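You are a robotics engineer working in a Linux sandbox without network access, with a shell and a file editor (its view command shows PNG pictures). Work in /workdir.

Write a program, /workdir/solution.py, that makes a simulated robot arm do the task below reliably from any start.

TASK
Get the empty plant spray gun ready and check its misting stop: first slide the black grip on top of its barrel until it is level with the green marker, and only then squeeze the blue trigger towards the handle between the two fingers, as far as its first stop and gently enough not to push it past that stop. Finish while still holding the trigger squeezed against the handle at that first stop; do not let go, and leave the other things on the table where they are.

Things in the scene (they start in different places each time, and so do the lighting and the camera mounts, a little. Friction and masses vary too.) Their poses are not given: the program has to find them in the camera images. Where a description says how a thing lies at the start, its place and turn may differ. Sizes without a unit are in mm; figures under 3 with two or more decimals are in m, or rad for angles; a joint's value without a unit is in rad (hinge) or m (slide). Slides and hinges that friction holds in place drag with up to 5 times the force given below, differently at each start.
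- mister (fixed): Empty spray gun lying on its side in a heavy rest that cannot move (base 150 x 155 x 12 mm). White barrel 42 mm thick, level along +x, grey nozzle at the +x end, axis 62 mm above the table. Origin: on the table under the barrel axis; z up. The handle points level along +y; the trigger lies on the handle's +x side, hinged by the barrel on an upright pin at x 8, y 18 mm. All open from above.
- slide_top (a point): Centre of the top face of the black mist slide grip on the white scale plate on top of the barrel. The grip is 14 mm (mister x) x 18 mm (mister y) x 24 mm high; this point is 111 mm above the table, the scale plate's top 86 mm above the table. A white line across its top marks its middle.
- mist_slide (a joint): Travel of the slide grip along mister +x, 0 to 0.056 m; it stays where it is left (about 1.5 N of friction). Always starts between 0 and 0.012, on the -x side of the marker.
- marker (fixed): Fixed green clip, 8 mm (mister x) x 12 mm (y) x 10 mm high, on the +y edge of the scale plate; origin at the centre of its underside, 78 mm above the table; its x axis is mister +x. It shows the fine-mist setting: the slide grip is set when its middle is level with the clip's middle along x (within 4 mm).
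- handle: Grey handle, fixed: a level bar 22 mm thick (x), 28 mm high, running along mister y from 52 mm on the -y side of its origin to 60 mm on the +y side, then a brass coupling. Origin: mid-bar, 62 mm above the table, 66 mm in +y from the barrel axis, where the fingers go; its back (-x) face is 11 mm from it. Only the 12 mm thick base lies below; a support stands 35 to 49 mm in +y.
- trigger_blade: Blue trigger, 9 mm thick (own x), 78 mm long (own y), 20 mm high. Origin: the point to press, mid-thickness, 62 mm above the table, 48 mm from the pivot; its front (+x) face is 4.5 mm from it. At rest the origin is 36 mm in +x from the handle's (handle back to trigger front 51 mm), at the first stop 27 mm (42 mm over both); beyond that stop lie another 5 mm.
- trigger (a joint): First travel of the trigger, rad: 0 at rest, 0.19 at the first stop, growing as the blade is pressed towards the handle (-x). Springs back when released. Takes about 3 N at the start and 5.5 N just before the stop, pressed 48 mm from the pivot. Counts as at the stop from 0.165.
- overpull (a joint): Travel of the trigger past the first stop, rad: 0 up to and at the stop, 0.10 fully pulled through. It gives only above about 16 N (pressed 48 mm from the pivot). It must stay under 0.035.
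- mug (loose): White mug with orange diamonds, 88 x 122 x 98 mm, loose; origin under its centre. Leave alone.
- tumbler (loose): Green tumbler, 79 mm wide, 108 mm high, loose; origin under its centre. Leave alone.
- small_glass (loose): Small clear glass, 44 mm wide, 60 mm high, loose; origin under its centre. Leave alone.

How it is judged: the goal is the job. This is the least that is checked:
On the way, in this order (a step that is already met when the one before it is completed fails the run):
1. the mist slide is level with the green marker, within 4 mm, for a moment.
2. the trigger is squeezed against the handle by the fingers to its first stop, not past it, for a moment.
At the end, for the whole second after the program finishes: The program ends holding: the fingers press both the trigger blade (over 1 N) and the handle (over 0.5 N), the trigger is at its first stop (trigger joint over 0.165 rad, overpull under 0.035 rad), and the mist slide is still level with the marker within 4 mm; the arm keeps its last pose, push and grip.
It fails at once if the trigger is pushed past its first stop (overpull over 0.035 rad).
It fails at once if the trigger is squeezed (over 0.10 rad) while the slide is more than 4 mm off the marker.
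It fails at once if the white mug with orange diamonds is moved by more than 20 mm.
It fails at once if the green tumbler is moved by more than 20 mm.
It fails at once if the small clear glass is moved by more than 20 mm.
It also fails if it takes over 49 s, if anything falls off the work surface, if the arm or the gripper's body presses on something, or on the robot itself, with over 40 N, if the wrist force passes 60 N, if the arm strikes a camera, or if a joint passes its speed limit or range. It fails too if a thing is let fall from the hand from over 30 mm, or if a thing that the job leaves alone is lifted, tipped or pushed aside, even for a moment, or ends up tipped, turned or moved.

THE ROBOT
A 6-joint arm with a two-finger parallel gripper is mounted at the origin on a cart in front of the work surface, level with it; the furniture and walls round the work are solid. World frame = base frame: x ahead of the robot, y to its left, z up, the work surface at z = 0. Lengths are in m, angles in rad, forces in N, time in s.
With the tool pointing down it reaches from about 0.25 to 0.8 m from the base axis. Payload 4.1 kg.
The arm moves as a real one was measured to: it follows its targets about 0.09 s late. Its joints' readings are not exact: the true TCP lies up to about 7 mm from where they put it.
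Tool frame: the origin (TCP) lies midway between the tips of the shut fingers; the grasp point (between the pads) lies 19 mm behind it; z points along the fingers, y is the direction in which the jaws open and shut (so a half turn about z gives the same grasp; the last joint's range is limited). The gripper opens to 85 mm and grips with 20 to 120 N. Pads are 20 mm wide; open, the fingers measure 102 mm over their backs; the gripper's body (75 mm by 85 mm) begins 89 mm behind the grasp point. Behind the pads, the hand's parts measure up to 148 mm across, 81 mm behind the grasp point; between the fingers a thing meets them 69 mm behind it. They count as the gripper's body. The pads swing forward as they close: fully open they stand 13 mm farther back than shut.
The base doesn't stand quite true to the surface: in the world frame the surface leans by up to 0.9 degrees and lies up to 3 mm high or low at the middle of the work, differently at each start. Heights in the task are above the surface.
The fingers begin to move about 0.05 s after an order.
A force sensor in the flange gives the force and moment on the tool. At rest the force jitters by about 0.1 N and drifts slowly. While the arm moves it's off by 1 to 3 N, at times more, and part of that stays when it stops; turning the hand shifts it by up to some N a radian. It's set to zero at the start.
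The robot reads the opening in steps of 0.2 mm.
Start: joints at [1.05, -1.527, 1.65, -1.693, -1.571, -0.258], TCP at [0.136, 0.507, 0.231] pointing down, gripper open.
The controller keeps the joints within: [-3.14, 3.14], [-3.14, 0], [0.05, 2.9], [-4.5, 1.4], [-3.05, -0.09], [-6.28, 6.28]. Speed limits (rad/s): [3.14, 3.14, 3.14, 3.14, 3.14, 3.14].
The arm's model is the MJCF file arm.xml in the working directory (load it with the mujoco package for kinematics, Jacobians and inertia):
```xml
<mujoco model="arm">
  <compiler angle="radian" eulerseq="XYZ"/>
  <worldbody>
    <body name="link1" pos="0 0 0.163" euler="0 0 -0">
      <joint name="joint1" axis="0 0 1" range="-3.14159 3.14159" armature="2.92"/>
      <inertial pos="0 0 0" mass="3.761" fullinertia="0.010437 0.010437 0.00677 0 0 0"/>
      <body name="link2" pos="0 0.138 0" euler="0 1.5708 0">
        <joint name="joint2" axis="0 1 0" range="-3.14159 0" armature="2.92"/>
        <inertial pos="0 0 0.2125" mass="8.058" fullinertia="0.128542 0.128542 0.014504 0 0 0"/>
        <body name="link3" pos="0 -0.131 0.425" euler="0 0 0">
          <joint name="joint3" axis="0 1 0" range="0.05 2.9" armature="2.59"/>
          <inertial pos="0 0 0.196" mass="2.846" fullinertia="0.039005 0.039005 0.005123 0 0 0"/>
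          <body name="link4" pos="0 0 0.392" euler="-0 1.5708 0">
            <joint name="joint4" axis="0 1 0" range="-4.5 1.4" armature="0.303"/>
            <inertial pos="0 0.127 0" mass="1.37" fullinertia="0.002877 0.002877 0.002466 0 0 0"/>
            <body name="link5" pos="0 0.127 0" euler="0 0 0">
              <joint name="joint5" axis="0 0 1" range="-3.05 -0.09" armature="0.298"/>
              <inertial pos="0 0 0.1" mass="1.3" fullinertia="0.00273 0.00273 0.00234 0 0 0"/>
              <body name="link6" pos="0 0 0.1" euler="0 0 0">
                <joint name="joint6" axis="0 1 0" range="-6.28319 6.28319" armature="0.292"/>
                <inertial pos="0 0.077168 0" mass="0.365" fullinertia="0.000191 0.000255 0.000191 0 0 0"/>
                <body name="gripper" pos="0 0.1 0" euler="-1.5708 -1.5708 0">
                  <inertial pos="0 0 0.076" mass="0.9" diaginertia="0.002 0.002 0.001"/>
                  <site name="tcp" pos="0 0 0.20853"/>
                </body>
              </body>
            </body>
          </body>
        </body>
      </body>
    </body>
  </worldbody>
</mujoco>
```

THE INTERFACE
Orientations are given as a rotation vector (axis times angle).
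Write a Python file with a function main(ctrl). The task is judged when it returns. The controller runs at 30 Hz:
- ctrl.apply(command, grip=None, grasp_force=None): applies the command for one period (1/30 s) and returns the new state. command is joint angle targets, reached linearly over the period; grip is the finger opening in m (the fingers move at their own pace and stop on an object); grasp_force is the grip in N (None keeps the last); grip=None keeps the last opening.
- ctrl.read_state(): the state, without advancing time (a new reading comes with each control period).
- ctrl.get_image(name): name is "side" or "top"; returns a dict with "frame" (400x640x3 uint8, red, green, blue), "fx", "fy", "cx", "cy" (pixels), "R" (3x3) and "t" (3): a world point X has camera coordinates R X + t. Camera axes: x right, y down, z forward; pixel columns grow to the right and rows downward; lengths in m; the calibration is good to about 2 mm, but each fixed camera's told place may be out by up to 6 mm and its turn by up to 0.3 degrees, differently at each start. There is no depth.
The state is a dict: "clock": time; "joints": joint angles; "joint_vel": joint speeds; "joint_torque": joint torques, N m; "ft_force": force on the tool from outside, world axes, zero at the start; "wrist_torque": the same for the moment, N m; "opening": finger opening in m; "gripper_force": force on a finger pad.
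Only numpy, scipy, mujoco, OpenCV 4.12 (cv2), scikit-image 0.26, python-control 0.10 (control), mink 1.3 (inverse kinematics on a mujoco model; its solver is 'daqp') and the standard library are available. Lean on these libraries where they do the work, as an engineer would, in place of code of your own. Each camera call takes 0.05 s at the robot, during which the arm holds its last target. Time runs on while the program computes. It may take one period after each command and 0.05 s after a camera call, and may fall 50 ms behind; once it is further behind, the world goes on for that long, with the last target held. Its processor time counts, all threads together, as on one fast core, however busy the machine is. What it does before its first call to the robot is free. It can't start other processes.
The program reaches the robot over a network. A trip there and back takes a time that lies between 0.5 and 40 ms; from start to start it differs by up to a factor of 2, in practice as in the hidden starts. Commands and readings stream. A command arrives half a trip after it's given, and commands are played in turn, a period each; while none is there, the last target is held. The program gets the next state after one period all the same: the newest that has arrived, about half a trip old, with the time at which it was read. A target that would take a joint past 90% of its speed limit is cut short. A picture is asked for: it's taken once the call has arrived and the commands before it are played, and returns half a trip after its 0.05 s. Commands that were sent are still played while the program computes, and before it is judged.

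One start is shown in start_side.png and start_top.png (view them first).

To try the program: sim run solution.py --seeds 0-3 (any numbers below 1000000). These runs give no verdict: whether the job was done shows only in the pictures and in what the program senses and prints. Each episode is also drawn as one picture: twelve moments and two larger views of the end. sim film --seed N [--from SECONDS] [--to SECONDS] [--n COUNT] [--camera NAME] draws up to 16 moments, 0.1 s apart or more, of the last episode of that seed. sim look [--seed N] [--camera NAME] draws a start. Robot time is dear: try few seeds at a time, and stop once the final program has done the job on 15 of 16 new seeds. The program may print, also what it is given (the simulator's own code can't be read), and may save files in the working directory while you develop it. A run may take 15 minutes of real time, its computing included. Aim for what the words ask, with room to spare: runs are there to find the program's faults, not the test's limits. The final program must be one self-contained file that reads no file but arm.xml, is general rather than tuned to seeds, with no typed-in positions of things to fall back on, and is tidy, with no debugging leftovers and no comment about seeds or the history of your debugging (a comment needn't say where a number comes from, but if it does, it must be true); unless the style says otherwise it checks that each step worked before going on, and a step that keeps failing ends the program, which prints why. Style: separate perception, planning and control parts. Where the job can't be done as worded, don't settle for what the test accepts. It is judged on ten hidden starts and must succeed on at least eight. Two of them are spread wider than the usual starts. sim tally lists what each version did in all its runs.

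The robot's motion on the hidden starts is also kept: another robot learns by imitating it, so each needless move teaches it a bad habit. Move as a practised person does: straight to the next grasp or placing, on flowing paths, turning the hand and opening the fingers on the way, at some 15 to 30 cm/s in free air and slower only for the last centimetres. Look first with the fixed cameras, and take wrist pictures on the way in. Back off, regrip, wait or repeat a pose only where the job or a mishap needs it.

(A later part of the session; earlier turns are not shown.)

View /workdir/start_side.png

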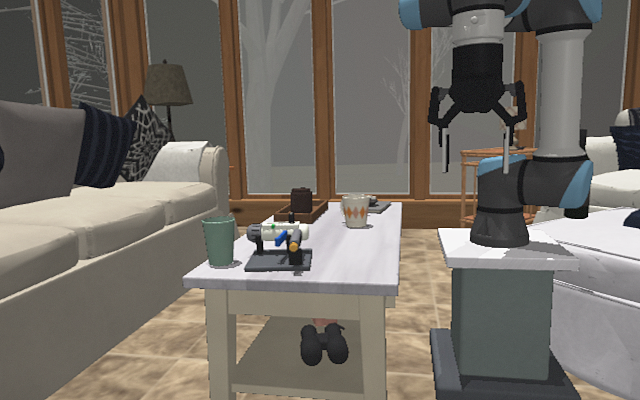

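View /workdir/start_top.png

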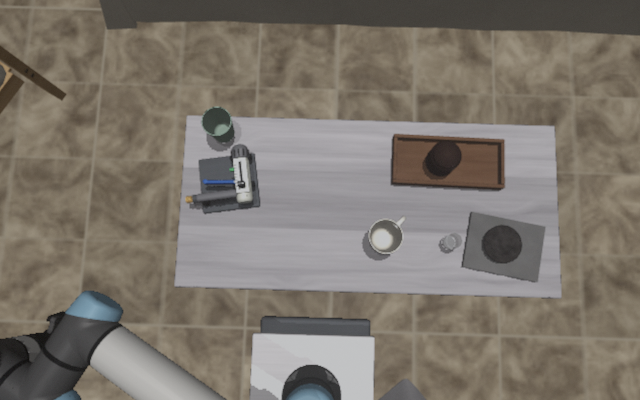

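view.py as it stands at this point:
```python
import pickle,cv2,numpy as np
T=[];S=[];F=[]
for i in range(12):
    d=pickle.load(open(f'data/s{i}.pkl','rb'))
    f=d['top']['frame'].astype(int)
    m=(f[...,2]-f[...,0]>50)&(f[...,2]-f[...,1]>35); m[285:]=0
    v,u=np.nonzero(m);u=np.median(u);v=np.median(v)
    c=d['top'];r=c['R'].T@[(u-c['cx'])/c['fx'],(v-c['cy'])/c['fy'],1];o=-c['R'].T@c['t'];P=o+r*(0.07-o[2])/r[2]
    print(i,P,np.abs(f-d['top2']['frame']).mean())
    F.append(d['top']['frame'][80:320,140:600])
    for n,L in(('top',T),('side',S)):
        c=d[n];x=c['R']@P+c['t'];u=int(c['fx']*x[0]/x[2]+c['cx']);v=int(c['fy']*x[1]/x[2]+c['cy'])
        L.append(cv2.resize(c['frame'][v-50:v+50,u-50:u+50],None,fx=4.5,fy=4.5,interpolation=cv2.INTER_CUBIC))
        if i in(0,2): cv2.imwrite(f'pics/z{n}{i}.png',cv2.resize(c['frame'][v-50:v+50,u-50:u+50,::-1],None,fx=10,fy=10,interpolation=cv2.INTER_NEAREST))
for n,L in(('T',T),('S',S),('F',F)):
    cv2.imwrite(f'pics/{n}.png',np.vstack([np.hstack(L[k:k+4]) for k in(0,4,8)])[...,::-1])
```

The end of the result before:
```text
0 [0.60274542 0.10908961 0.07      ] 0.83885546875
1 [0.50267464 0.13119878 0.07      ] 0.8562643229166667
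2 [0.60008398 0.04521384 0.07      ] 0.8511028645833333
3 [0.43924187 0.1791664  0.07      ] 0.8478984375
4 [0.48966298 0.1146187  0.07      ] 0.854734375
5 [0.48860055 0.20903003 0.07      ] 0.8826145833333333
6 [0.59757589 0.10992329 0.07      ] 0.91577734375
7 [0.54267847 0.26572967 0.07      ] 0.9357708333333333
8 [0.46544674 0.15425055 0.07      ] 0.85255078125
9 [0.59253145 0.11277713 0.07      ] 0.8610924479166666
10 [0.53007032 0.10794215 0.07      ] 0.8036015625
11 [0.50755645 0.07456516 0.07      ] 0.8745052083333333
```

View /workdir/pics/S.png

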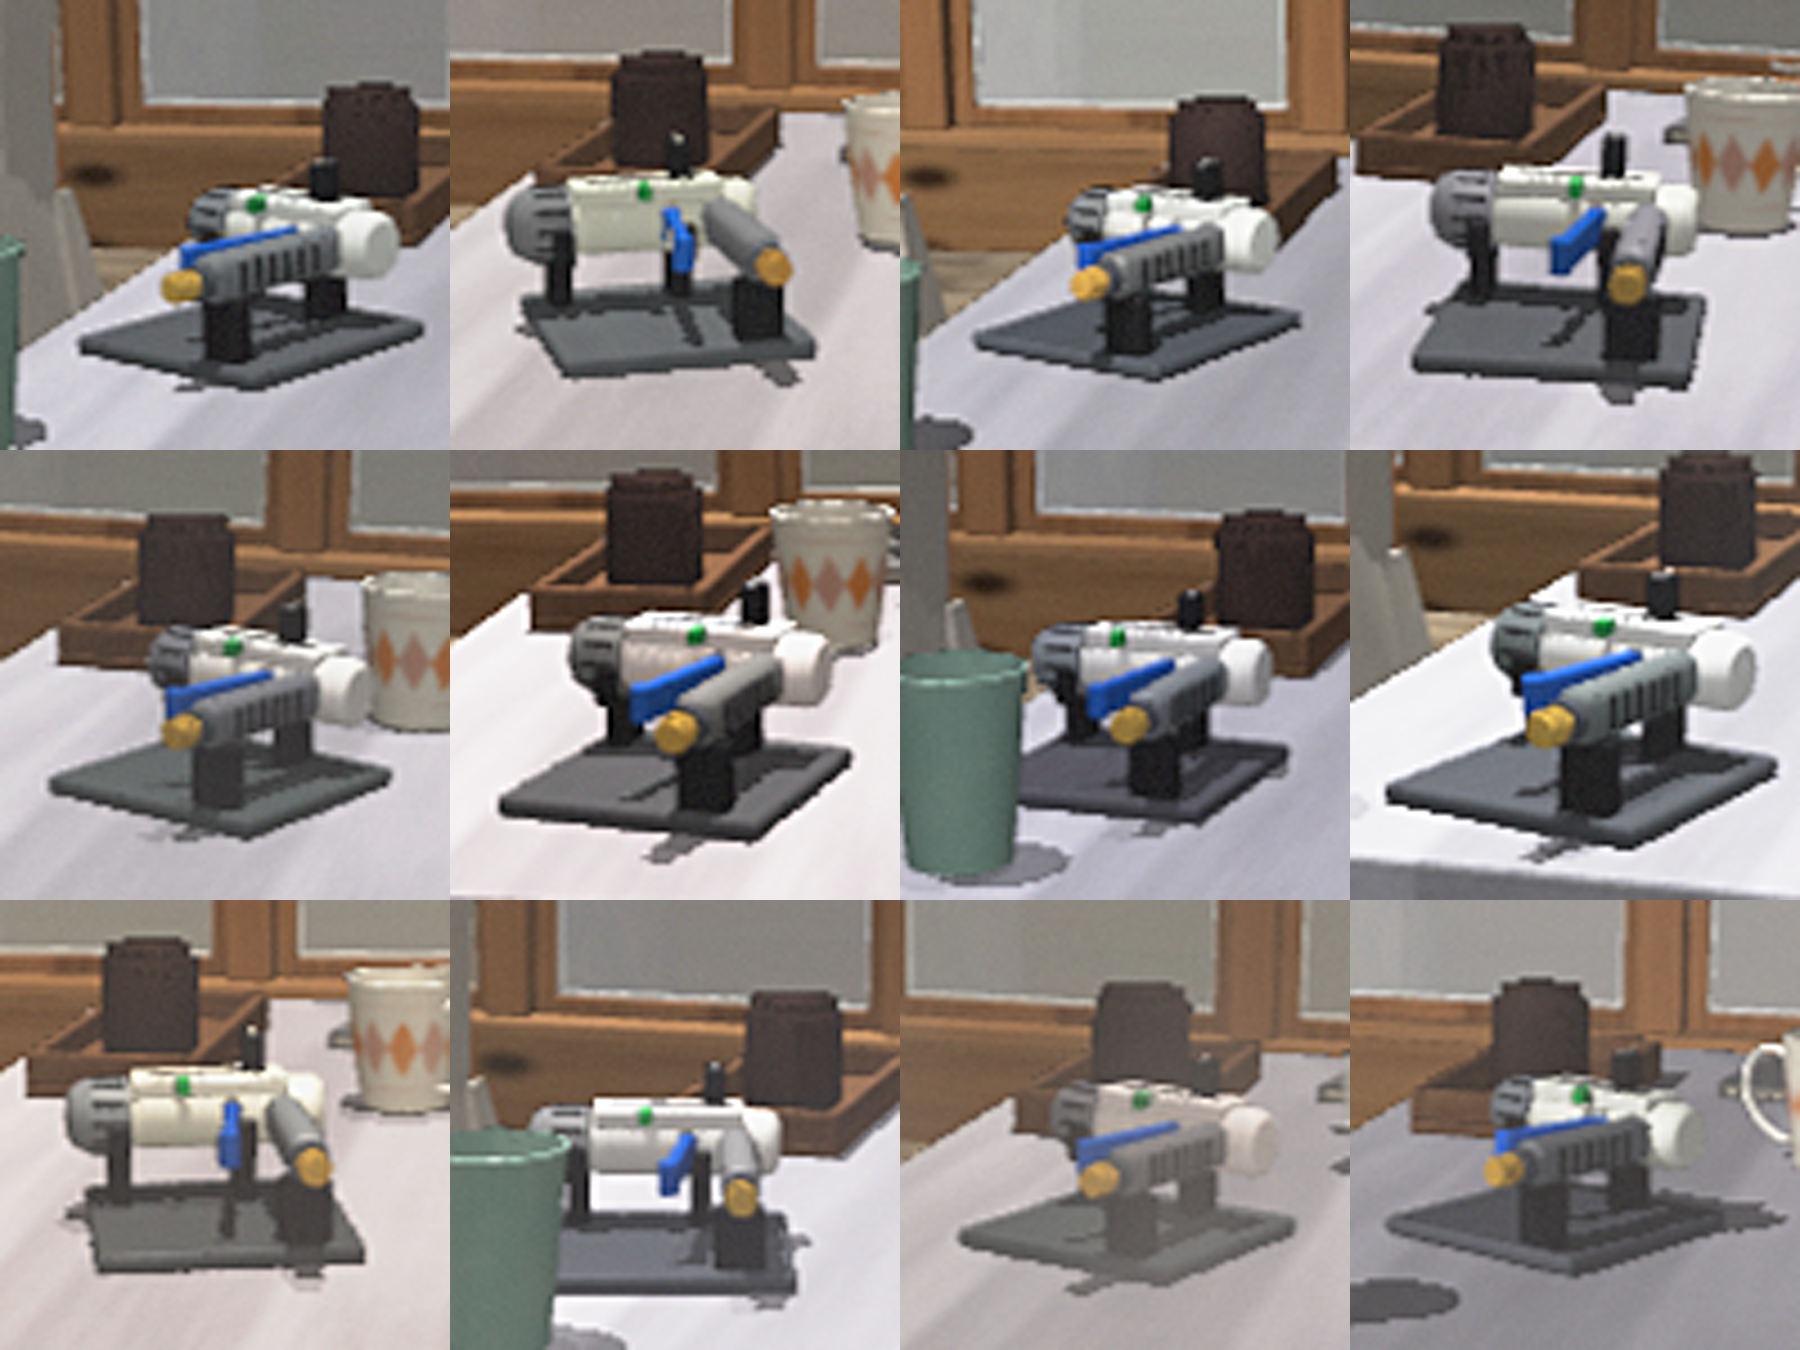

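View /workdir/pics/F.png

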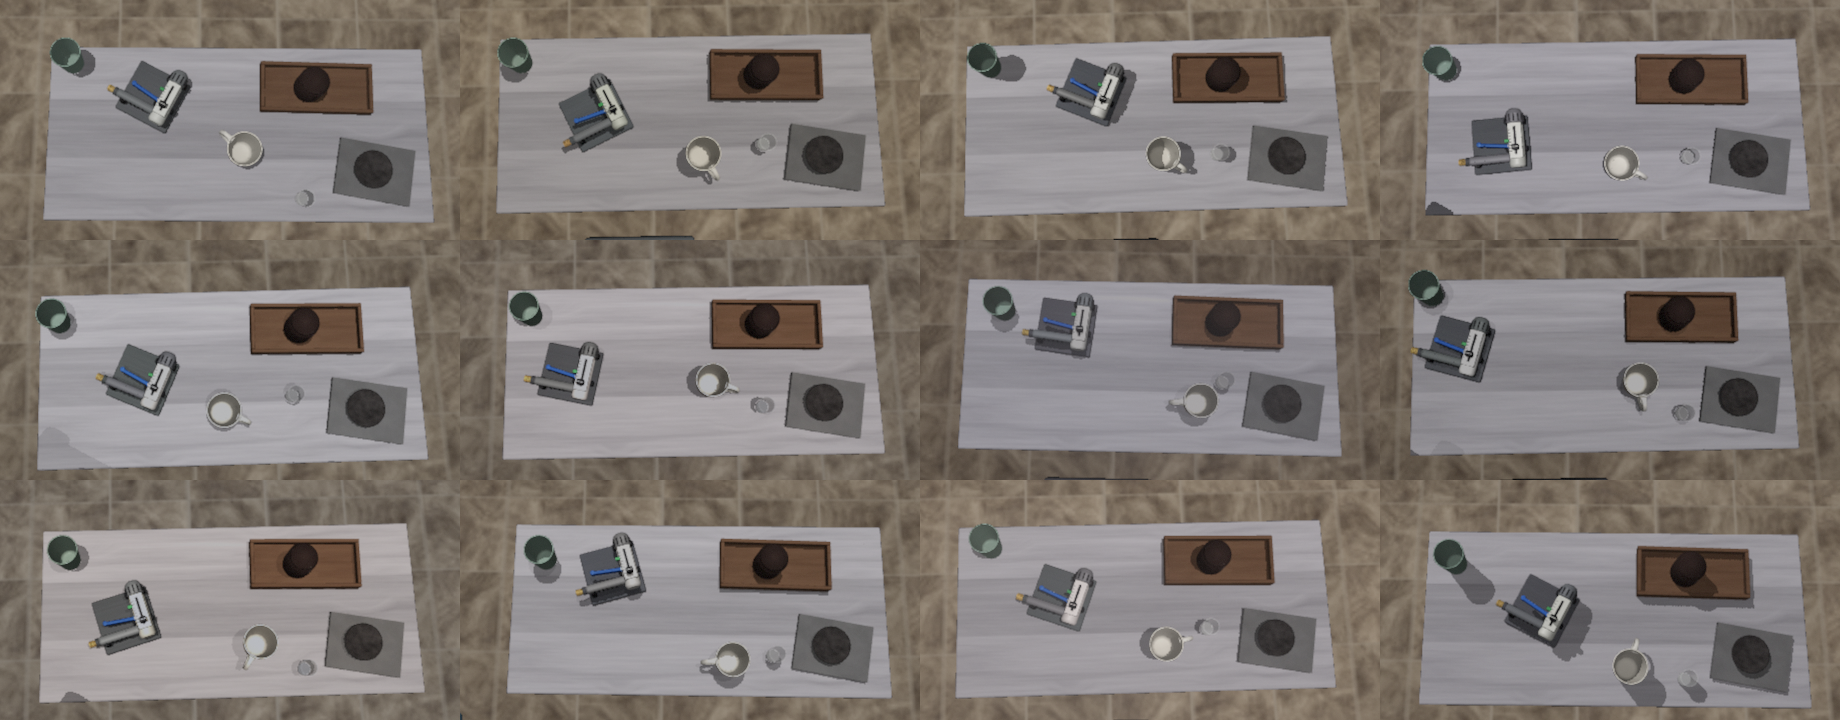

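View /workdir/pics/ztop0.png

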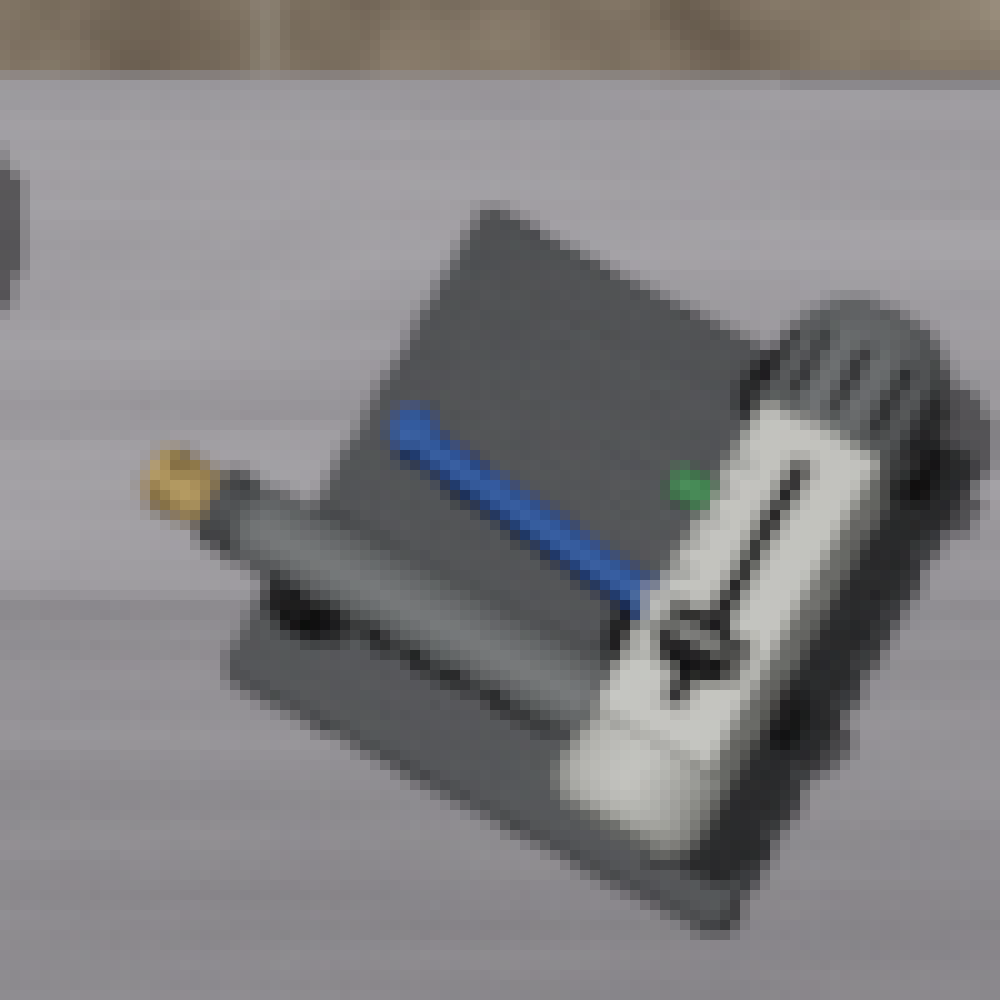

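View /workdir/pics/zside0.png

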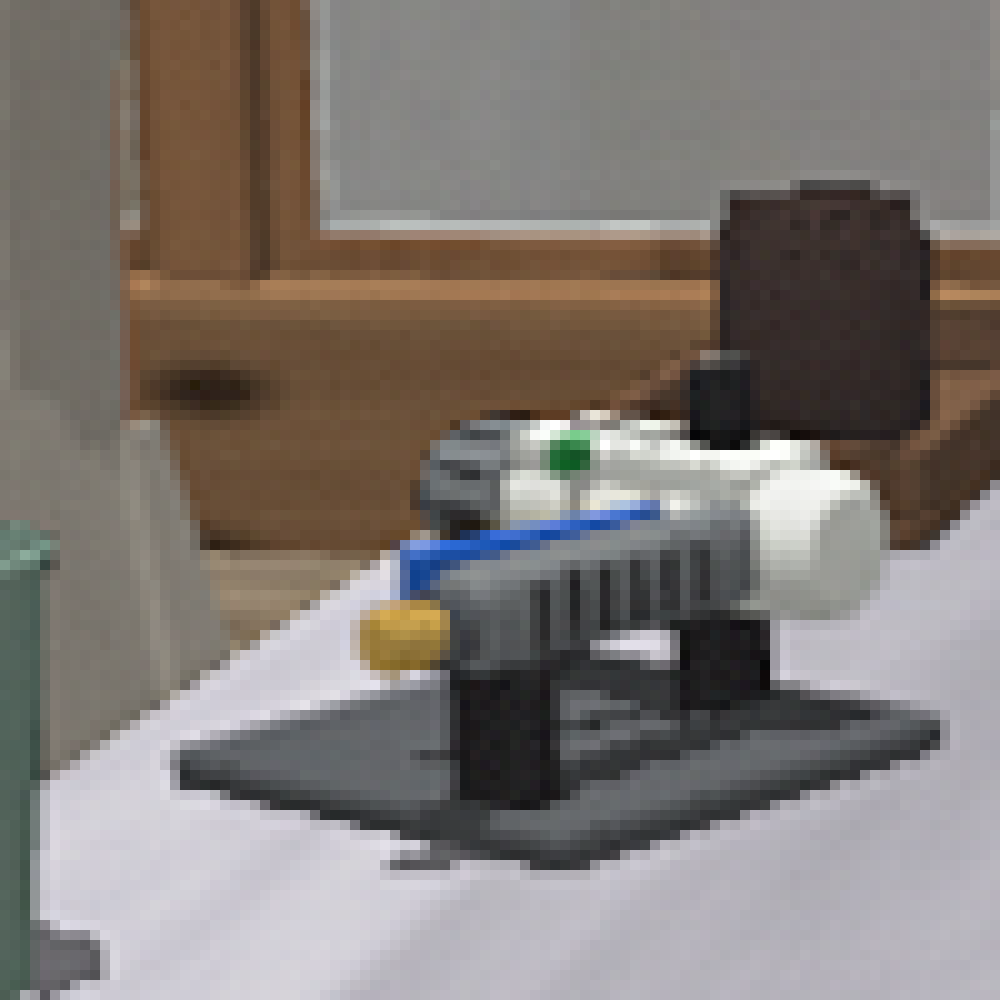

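```bash
cd /workdir; cat > rect.py <<'E'
import pickle,cv2,numpy as np
from scipy import ndimage as ni
def bp(c,u,v,z):
    r=np.stack([(u-c['cx'])/c['fx'],(v-c['cy'])/c['fy'],np.ones_like(u,float)],-1)@c['R'];o=-c['R'].T@c['t'];return o+r*((z-o[2])/r[...,2])[...,None]
def rect(c,p,z):
    X,Y=np.meshgrid(np.arange(-80,130,.25),np.arange(170,-50,-.25));X=X/1e3;Y=Y/1e3
    cs,sn=np.cos(p[2]),np.sin(p[2]);W=np.stack([p[0]+cs*X-sn*Y,p[1]+sn*X+cs*Y,X*0+z],-1)@c['R'].T+c['t']
    return cv2.remap(c['frame'].astype('f4'),(c['fx']*W[...,0]/W[...,2]+c['cx']).astype('f4'),(c['fy']*W[...,1]/W[...,2]+c['cy']).astype('f4'),cv2.INTER_CUBIC)
def big(m):
    l,n=ni.label(m);return l==1+np.argmax(np.bincount(l.ravel())[1:])
C=[];P=[]
for i in range(12):
    c=pickle.load(open(f'data/s{i}.pkl','rb'))['top'];f=c['frame'].astype(float)
    m=big((f[...,2]-f[...,0]>45));v,u=np.nonzero(m);B=bp(c,u,v,.068)[:,:2]
    m=big((f[...,0]-f[...,2]>60));v,u=np.nonzero(m);A=bp(c,u,v,.064)[:,:2].mean(0)
    b=B.mean(0);ax=np.linalg.svd(B-b)[2][0];ax*=np.sign(ax@(A-b))
    a1=np.arctan2(*ax[::-1]);a2=np.arctan2(*(A-b)[::-1]);print(i,a1,a2-a1,np.linalg.norm(A-b))
    yaw=a2-np.pi/2-.46;cs,sn=np.cos(yaw),np.sin(yaw);o=b-np.array([[cs,-sn],[sn,cs]])@[.013,.062]
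    C.append(c);P.append([*o,yaw])
out=[]
for z in(.012,.062,.086):
    im=np.mean([rect(c,p,z) for c,p in zip(C,P)],0).clip(0,255).astype('u1')[...,::-1].copy()
    o=im.copy()
    for x in range(-80,130,10): cv2.line(o,((x+80)*4,0),((x+80)*4,900),(0,0,255));cv2.putText(im,str(x),((x+80)*4,12),0,.35,(0,0,0))
    for y in range(-50,170,10): cv2.line(o,(0,(170-y)*4),(900,(170-y)*4),(0,0,255));cv2.putText(im,str(y),(0,(170-y)*4),0,.35,(0,0,0))
    cv2.imwrite(f'pics/r{int(z*1000)}.png',cv2.addWeighted(im,.8,o,.2,0))
E
python rect.py
```

View /workdir/pics/r12.png

View /workdir/pics/r62.png

View /workdir/pics/r86.png

```text
0 -1.2424872060963552 0.5036361292342267 0.5479181606677855
1 1.8888836071384467 0.5494875257395335 0.08800918934393637
2 -0.8312419473364578 1.2546469559151836 0.660925526869454
3 -1.7597933435251216 0.7715350182695342 0.34892053172653364
4 -1.7595956915288329 0.9127919698355197 0.4672293696196458
5 -0.7138269583266361 -0.08282167186474887 0.37250637213736865
6 -1.758249305219912 0.9962840239793539 0.5256620427942632
7 -1.6864851312300035 1.1526021280543741 0.39429076433600496
8 1.7262901949062164 0.5454130577864447 0.08803138453384096
9 -1.7386718537545316 0.8857968299616676 0.4912186146869342
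10 -0.5607549655972184 -0.2720394703110477 0.49280727272055486
11 -1.403622931245898 0.48330499929089143 0.5065655646429942
```

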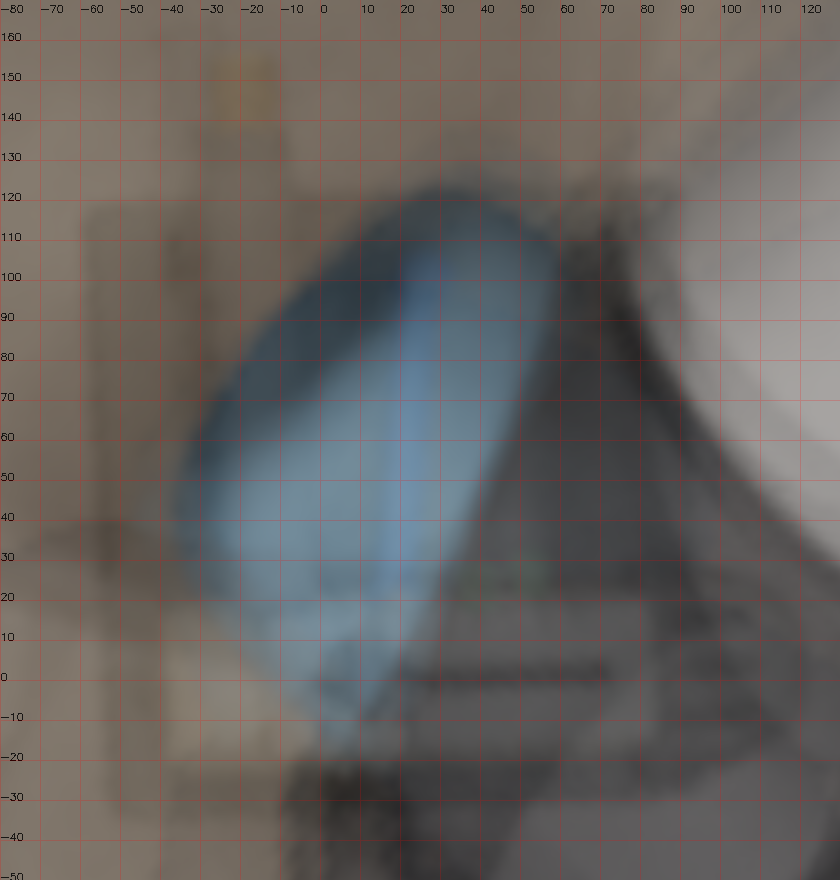

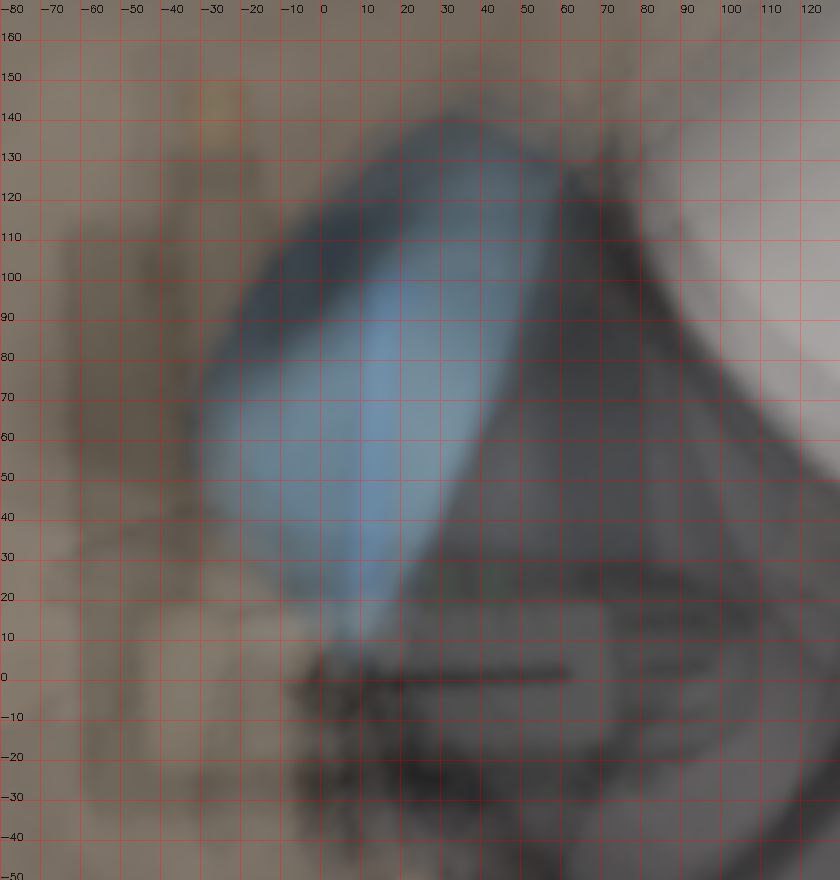

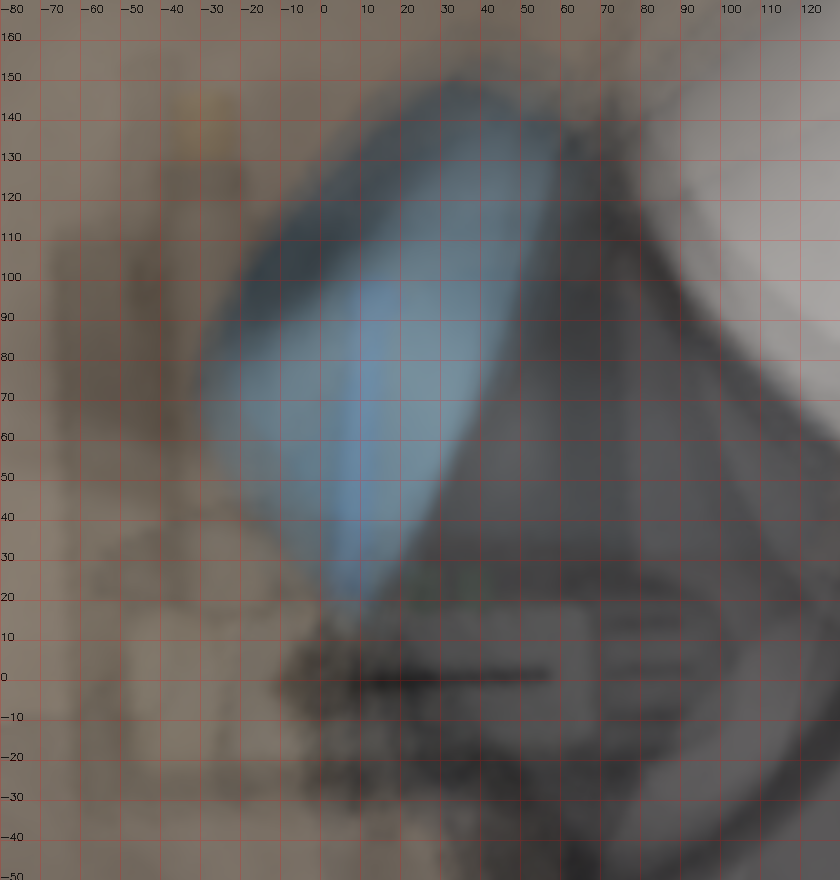

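```bash
cd /workdir; sed -i 's/m=big((f\[...,2\]-f\[...,0\]>45))/m=big((f[...,2]-f[...,1]>35))/; s/np.pi\/2-.46/np.pi\/2-.435/' rect.py; python rect.py
```

View /workdir/pics/r12.png

View /workdir/pics/r62.png

View /workdir/pics/r86.png

```text
0 0.9470830307444943 0.5375875283506807 0.08936756018983431
1 1.8856705237233833 0.5568506501543673 0.08741469344797195
2 1.0294256596793618 0.27700690620481283 0.8419441742276929
3 1.5109865749410605 0.5542484686911942 0.08867260688412078
4 1.0143822562551674 0.5510143884634431 0.08728905962348747
5 1.2121981073191226 0.5582722363466084 0.08833023693159156
6 1.3117582518473532 0.5509301907978634 0.08741991427260802
7 1.1637205040655787 0.5456185272729219 0.08872263355791618
8 1.7268601347542991 0.5447741311452585 0.08775292384006475
9 1.7132475802811444 0.5531822684560925 0.08788377541896028
10 1.0843428879960677 0.5522270245682788 0.08814491133427216
11 0.965607325414018 0.5495062324181675 0.08753724947642079
```

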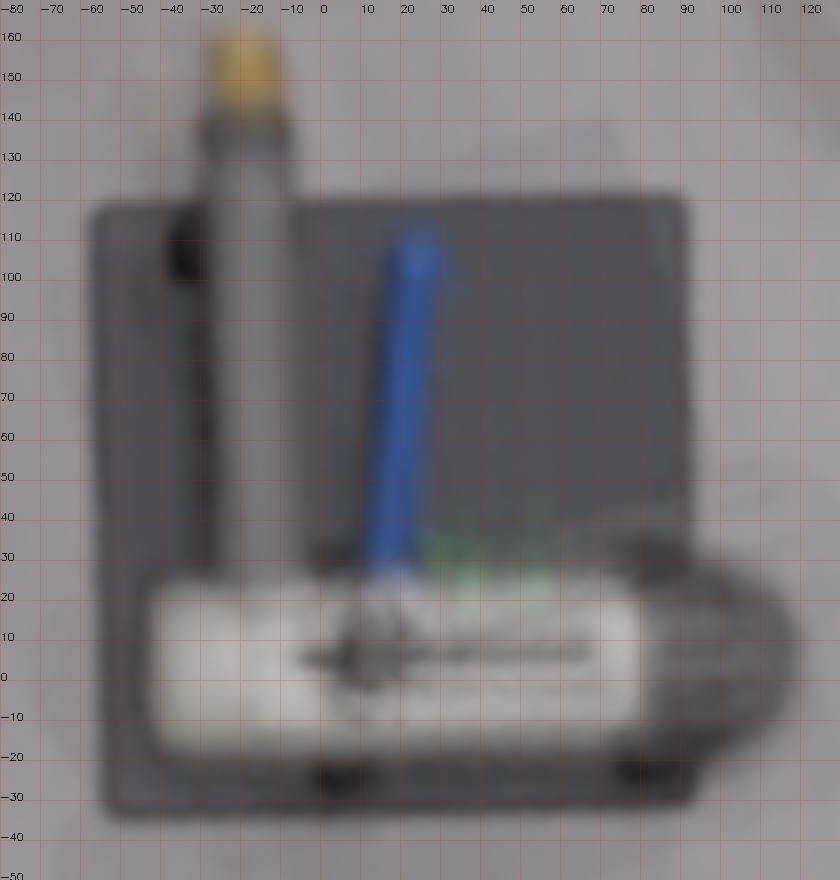

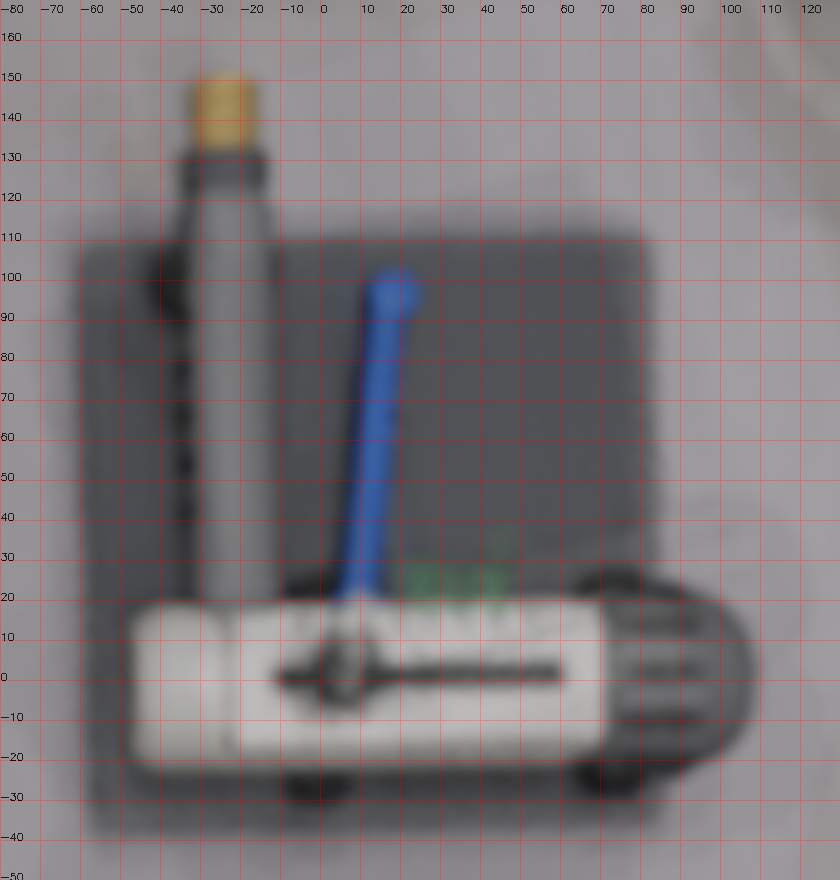

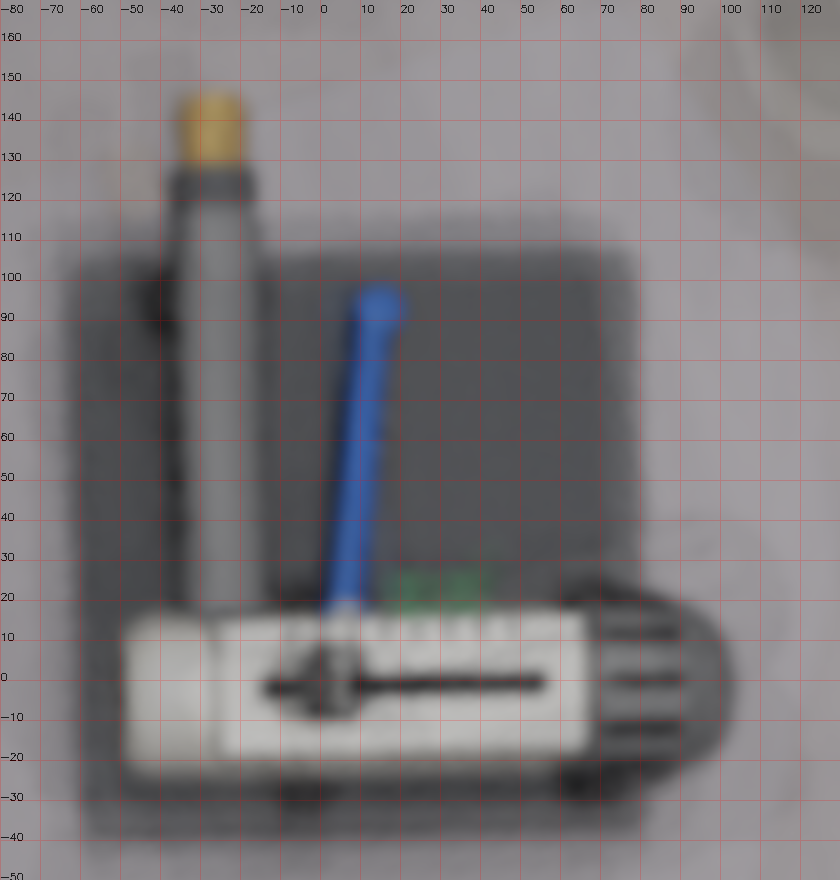

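```bash
cd /workdir; cat > calib.py <<'E'
import pickle,cv2,numpy as np
from scipy import ndimage as ni
from scipy.special import ndtr
from scipy.optimize import least_squares
def bp(c,u,v,z):
    r=np.stack([(u-c['cx'])/c['fx'],(v-c['cy'])/c['fy'],np.ones_like(u,float)],-1)@c['R'];o=-c['R'].T@c['t'];return o+r*((z-o[2])/r[...,2])[...,None]
def big(m):
    l,n=ni.label(m);return l==1+np.argmax(np.bincount(l.ravel())[1:])
G=dict(base=[-55,95,-35,120,(1,12)],sup=[-39,-10,101,115,(12,45)],hs=[-34,-12,14,126,(56,)],handle=[-31,-14,14,124,(70,)],collar=[-34,-12,124,133,(62,)],brass=[-31.5,-14.5,133,152,(62,)],
 noz=[66,100,-22,22,(66,)],trs=[-4.5,4.5,0,82,(53,62)],tr=[-4.5,4.5,0,82,(72,)],barrel=[-46,68,-21,21,(64,)],plate=[-26,66,-18,18,(86,)],slot=[-14,56,-2,2,(86,)],
 marker=[-4,4,17,29,(80,88)],slide=[-7,7,-9,9,(87,99,111)],line=[-1,1,-9,9,(111,)])
def render(D,p,G,sig=1.3):
    cs,sn=np.cos(p[2]/100),np.sin(p[2]/100);R=np.array([[cs,-sn],[sn,cs]])
    a=(D['a']-p[:2])@R;b=D['b']@R;vis=np.ones(len(a));L=[]
    for n in list(G)[::-1]:
        x0,x1,y0,y1,zs=G[n];cov=0
        for z in zs:
            x,y=(a+b*z).T
            if n[:2]=='tr': x,y=(x-8)*.995-(y-18)*.0998,(x-8)*.0998+(y-18)*.995
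            if n=='marker':x=x-p[3]
            if n in('slide','line'):x=x-p[4]
            cov=np.maximum(cov,(ndtr((x1-x)/sig)-ndtr((x0-x)/sig))*(ndtr((y1-y)/sig)-ndtr((y0-y)/sig)))
        L.append(cov*vis);vis=vis*(1-cov)
    A=np.array(L+[vis]).T
    return A@np.linalg.solve(A.T@A+1e-6*np.eye(A.shape[1]),A.T@D['I'])
Ds=[];Ps=[]
for i in range(12):
    c=pickle.load(open(f'data/s{i}.pkl','rb'))['top'];f=c['frame'].astype(float)
    m=big((f[...,2]-f[...,1]>35));v,u=np.nonzero(m);b=bp(c,u,v,.068)[:,:2].mean(0);u0,v0=int(u.mean()),int(v.mean())
    w=np.zeros_like(m);w[v0-45:v0+45,u0-45:u0+45]=1
    m=big((f[...,0]-f[...,2]>60)&w);v,u=np.nonzero(m);A=bp(c,u,v,.064)[:,:2].mean(0)
    yaw=np.arctan2(*(A-b)[::-1])-np.pi/2-.42;cs,sn=np.cos(yaw),np.sin(yaw);o=b-np.array([[cs,-sn],[sn,cs]])@[.013,.062]
    v,u=np.nonzero(w);a=bp(c,u,v,0)[:,:2]*1e3
    Ds.append(dict(a=a,b=bp(c,u,v,.001)[:,:2]*1e3-a,I=f[v,u]));Ps.append(np.array([*o*1e3,yaw*100,30,3]))
    v,u=np.nonzero(w&(f[...,1]-np.maximum(f[...,0],f[...,2])>35));Ps[-1][3]=(np.median(bp(c,u,v,.086)[:,:2],0)-o)@[cs,sn]*1e3
def fitall():
    for i,D in enumerate(Ds):
        p0=Ps[i];r=least_squares(lambda d:(render(D,p0+d,G)-D['I']).ravel(),np.zeros(5),loss='soft_l1',f_scale=10,ftol=1e-5);Ps[i]=p0+r.x;print(i,Ps[i].round(1),r.x.round(2),r.fun.std().round(1))
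np.set_printoptions(suppress=True)
for it in range(2):
    fitall()
    for n in G:
        g0=np.array(G[n][:4],float)
        r=least_squares(lambda d:np.concatenate([(render(D,p,{**G,n:[*(g0+d),G[n][4]]})-D['I']).ravel() for D,p in zip(Ds,Ps)]+[d*30]),np.zeros(4),loss='soft_l1',f_scale=10,max_nfev=4)
        print(n,(g0+r.x).round(1))
        if n not in('slide','line','marker','tr','trs'):G[n][:4]=g0+r.x
for s in(.9,1.1,1.3,1.5,1.7):print(s,np.mean([np.abs(render(D,p,G,s)-D['I']).mean() for D,p in zip(Ds,Ps)]))
im=np.vstack([np.hstack([x.reshape(90,90,3) for D,p in list(zip(Ds,Ps))[k:k+2] for x in(D['I'],render(D,p,G))]) for k in(0,2,4)])
cv2.imwrite('pics/fit.png',cv2.resize(im.clip(0,255).astype('u1')[...,::-1],None,fx=5,fy=5,interpolation=cv2.INTER_NEAREST))
E
OMP_NUM_THREADS=1 python calib.py
```

View /workdir/pics/fit.png

```text
0 [560.8  60.2 -49.5  36.9  -0.6] [-0.26 -1.03  1.08 -0.92 -3.63] 16.0
1 [516.6  67.8  44.8  17.7  -0.8] [-1.41 -0.98 -0.33 -6.8  -3.76] 15.4
2 [562.   -7.  -41.5  31.2  -4.3] [-0.32 -0.63  0.66  0.22 -7.29] 21.1
3 [431.1 117.9   7.9  19.8   0.2] [ 0.47  0.2   0.46 -0.9  -2.76] 12.2
4 [452.7  63.2 -42.9  31.9   3.3] [-1.   -0.14 -0.31  0.57  0.31] 13.1
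5 [462.3 152.3 -22.5  19.9  -7. ] [ -0.81  -0.18  -0.45   1.88 -10.04] 13.3
6 [576.5  50.3 -12.8  41.6   1.1] [-1.82 -0.84 -0.04  3.   -1.88] 17.7
7 [513.5 209.  -27.8  25.1   1.4] [-1.2  -1.84  0.3   0.55 -1.59] 21.7
8 [470.2  91.7  28.6  38.3  -6.2] [-0.37 -0.29  0.54  1.53 -9.25] 13.5
9 [596.   50.4  26.8  35.2  -7.2] [ -1.7   -0.69  -0.75   1.76 -10.19] 18.3
10 [494.7  52.9 -35.4  30.9  -1.7] [-1.51 -0.5   0.01  1.03 -4.71] 11.4
11 [467.3  24.4 -47.4  21.9   3. ] [-1.28 -0.72  0.17  0.59 -0.05] 18.9
base [-55.5  94.1 -34.  121.8]
sup [-36.8 -11.5  99.1 115.1]
hs [-35.5 -12.3  14.  124.6]
handle [-30.6 -13.7  14.  122.1]
collar [-34.5 -11.  123.6 135.7]
brass [-32.4 -13.  134.7 152. ]
noz [ 70.6 102.9 -24.6  22.5]
trs [-4.2  3.8 -0.1 81.2]
tr [-3.3  5.1  0.1 84.1]
barrel [-45.9  65.6 -18.6  17.7]
plate [-24.4  66.6 -15.8  16.2]
slot [-14.9  56.1  -2.9   1.9]
marker [-3.3  3.4 16.3 27.8]
slide [-6.3  6.2 -9.3  8. ]
line [-1.7  2.1 -8.4 11.6]
0 [561.   60.3 -49.4  36.9  -0.8] [ 0.25  0.08  0.13  0.   -0.15] 14.7
1 [516.8  67.8  45.   17.3  -1. ] [ 0.27  0.01  0.2  -0.39 -0.25] 13.4
2 [562.2  -6.5 -41.7  32.   -4.3] [ 0.19  0.47 -0.23  0.75 -0.04] 20.3
3 [431.3 117.8   8.   19.7   0.1] [ 0.21 -0.08  0.08 -0.11 -0.18] 10.6
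4 [452.9  63.1 -42.8  31.7   3.1] [ 0.18 -0.14  0.1  -0.22 -0.23] 11.5
5 [462.5 152.1 -22.3  19.6  -7.2] [ 0.17 -0.26  0.15 -0.25 -0.19] 11.2
6 [576.6  49.9 -12.6  41.7   0.8] [ 0.1  -0.42  0.23  0.11 -0.29] 16.7
7 [513.6 209.  -27.9  25.2   1.3] [ 0.15  0.02 -0.08  0.07 -0.11] 20.9
8 [470.5  91.5  28.6  38.2  -6.4] [ 0.22 -0.19 -0.   -0.09 -0.13] 11.2
9 [596.1  49.9  27.1  35.2  -7.1] [ 0.09 -0.41  0.29 -0.02  0.07] 16.7
10 [495.   53.  -35.4  30.7  -1.9] [ 0.27  0.07  0.05 -0.21 -0.19] 9.5
11 [467.4  24.6 -47.6  22.1   3. ] [ 0.13  0.24 -0.19  0.21  0.03] 18.7
base [-55.7  93.9 -33.9 121.9]
sup [-36.6 -10.6  99.1 115.4]
hs [-36.  -11.5  14.  123.7]
handle [-30.6 -13.6  16.  121.9]
collar [-34.7 -11.1 123.3 135.9]
brass [-32.5 -13.  134.8 152.1]
noz [ 73.1 104.7 -24.3  22.1]
trs [-4.7  4.2  6.3 81.2]
tr [-3.5  4.9 -2.3 84.1]
barrel [-46.   65.4 -18.1  18.1]
plate [-24.3  66.5 -16.   16. ]
slot [-15.   56.   -2.8   1.8]
marker [-3.5  3.4 16.2 27.8]
slide [-6.3  6.2 -9.3  8. ]
line [-1.7  2.1 -8.5 11.7]
0.9 10.89461890321227
1.1 10.732521308546572
1.3 10.607409199024273
1.5 10.523735349174563
1.7 10.482051864428781
```

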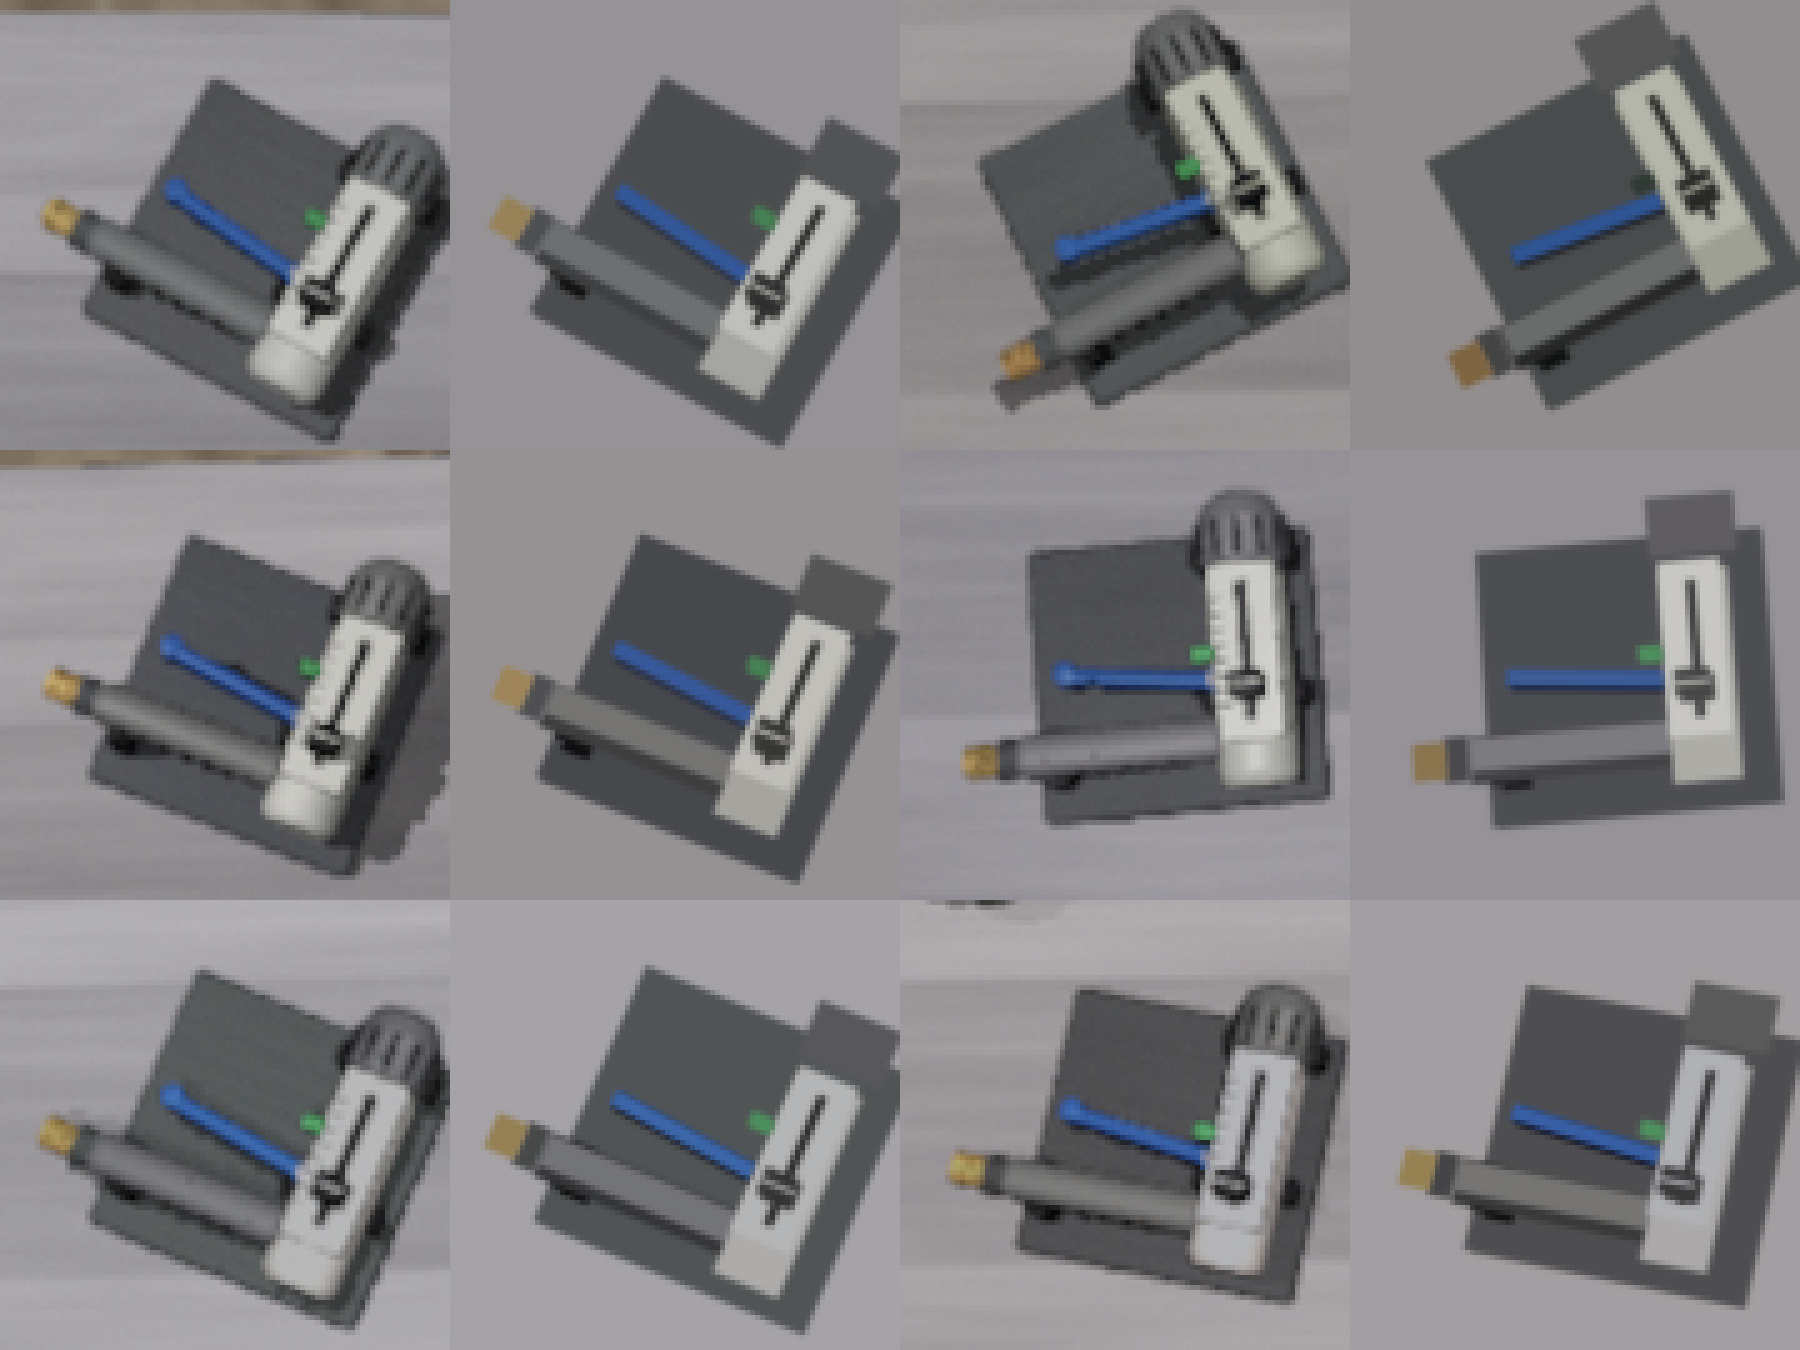

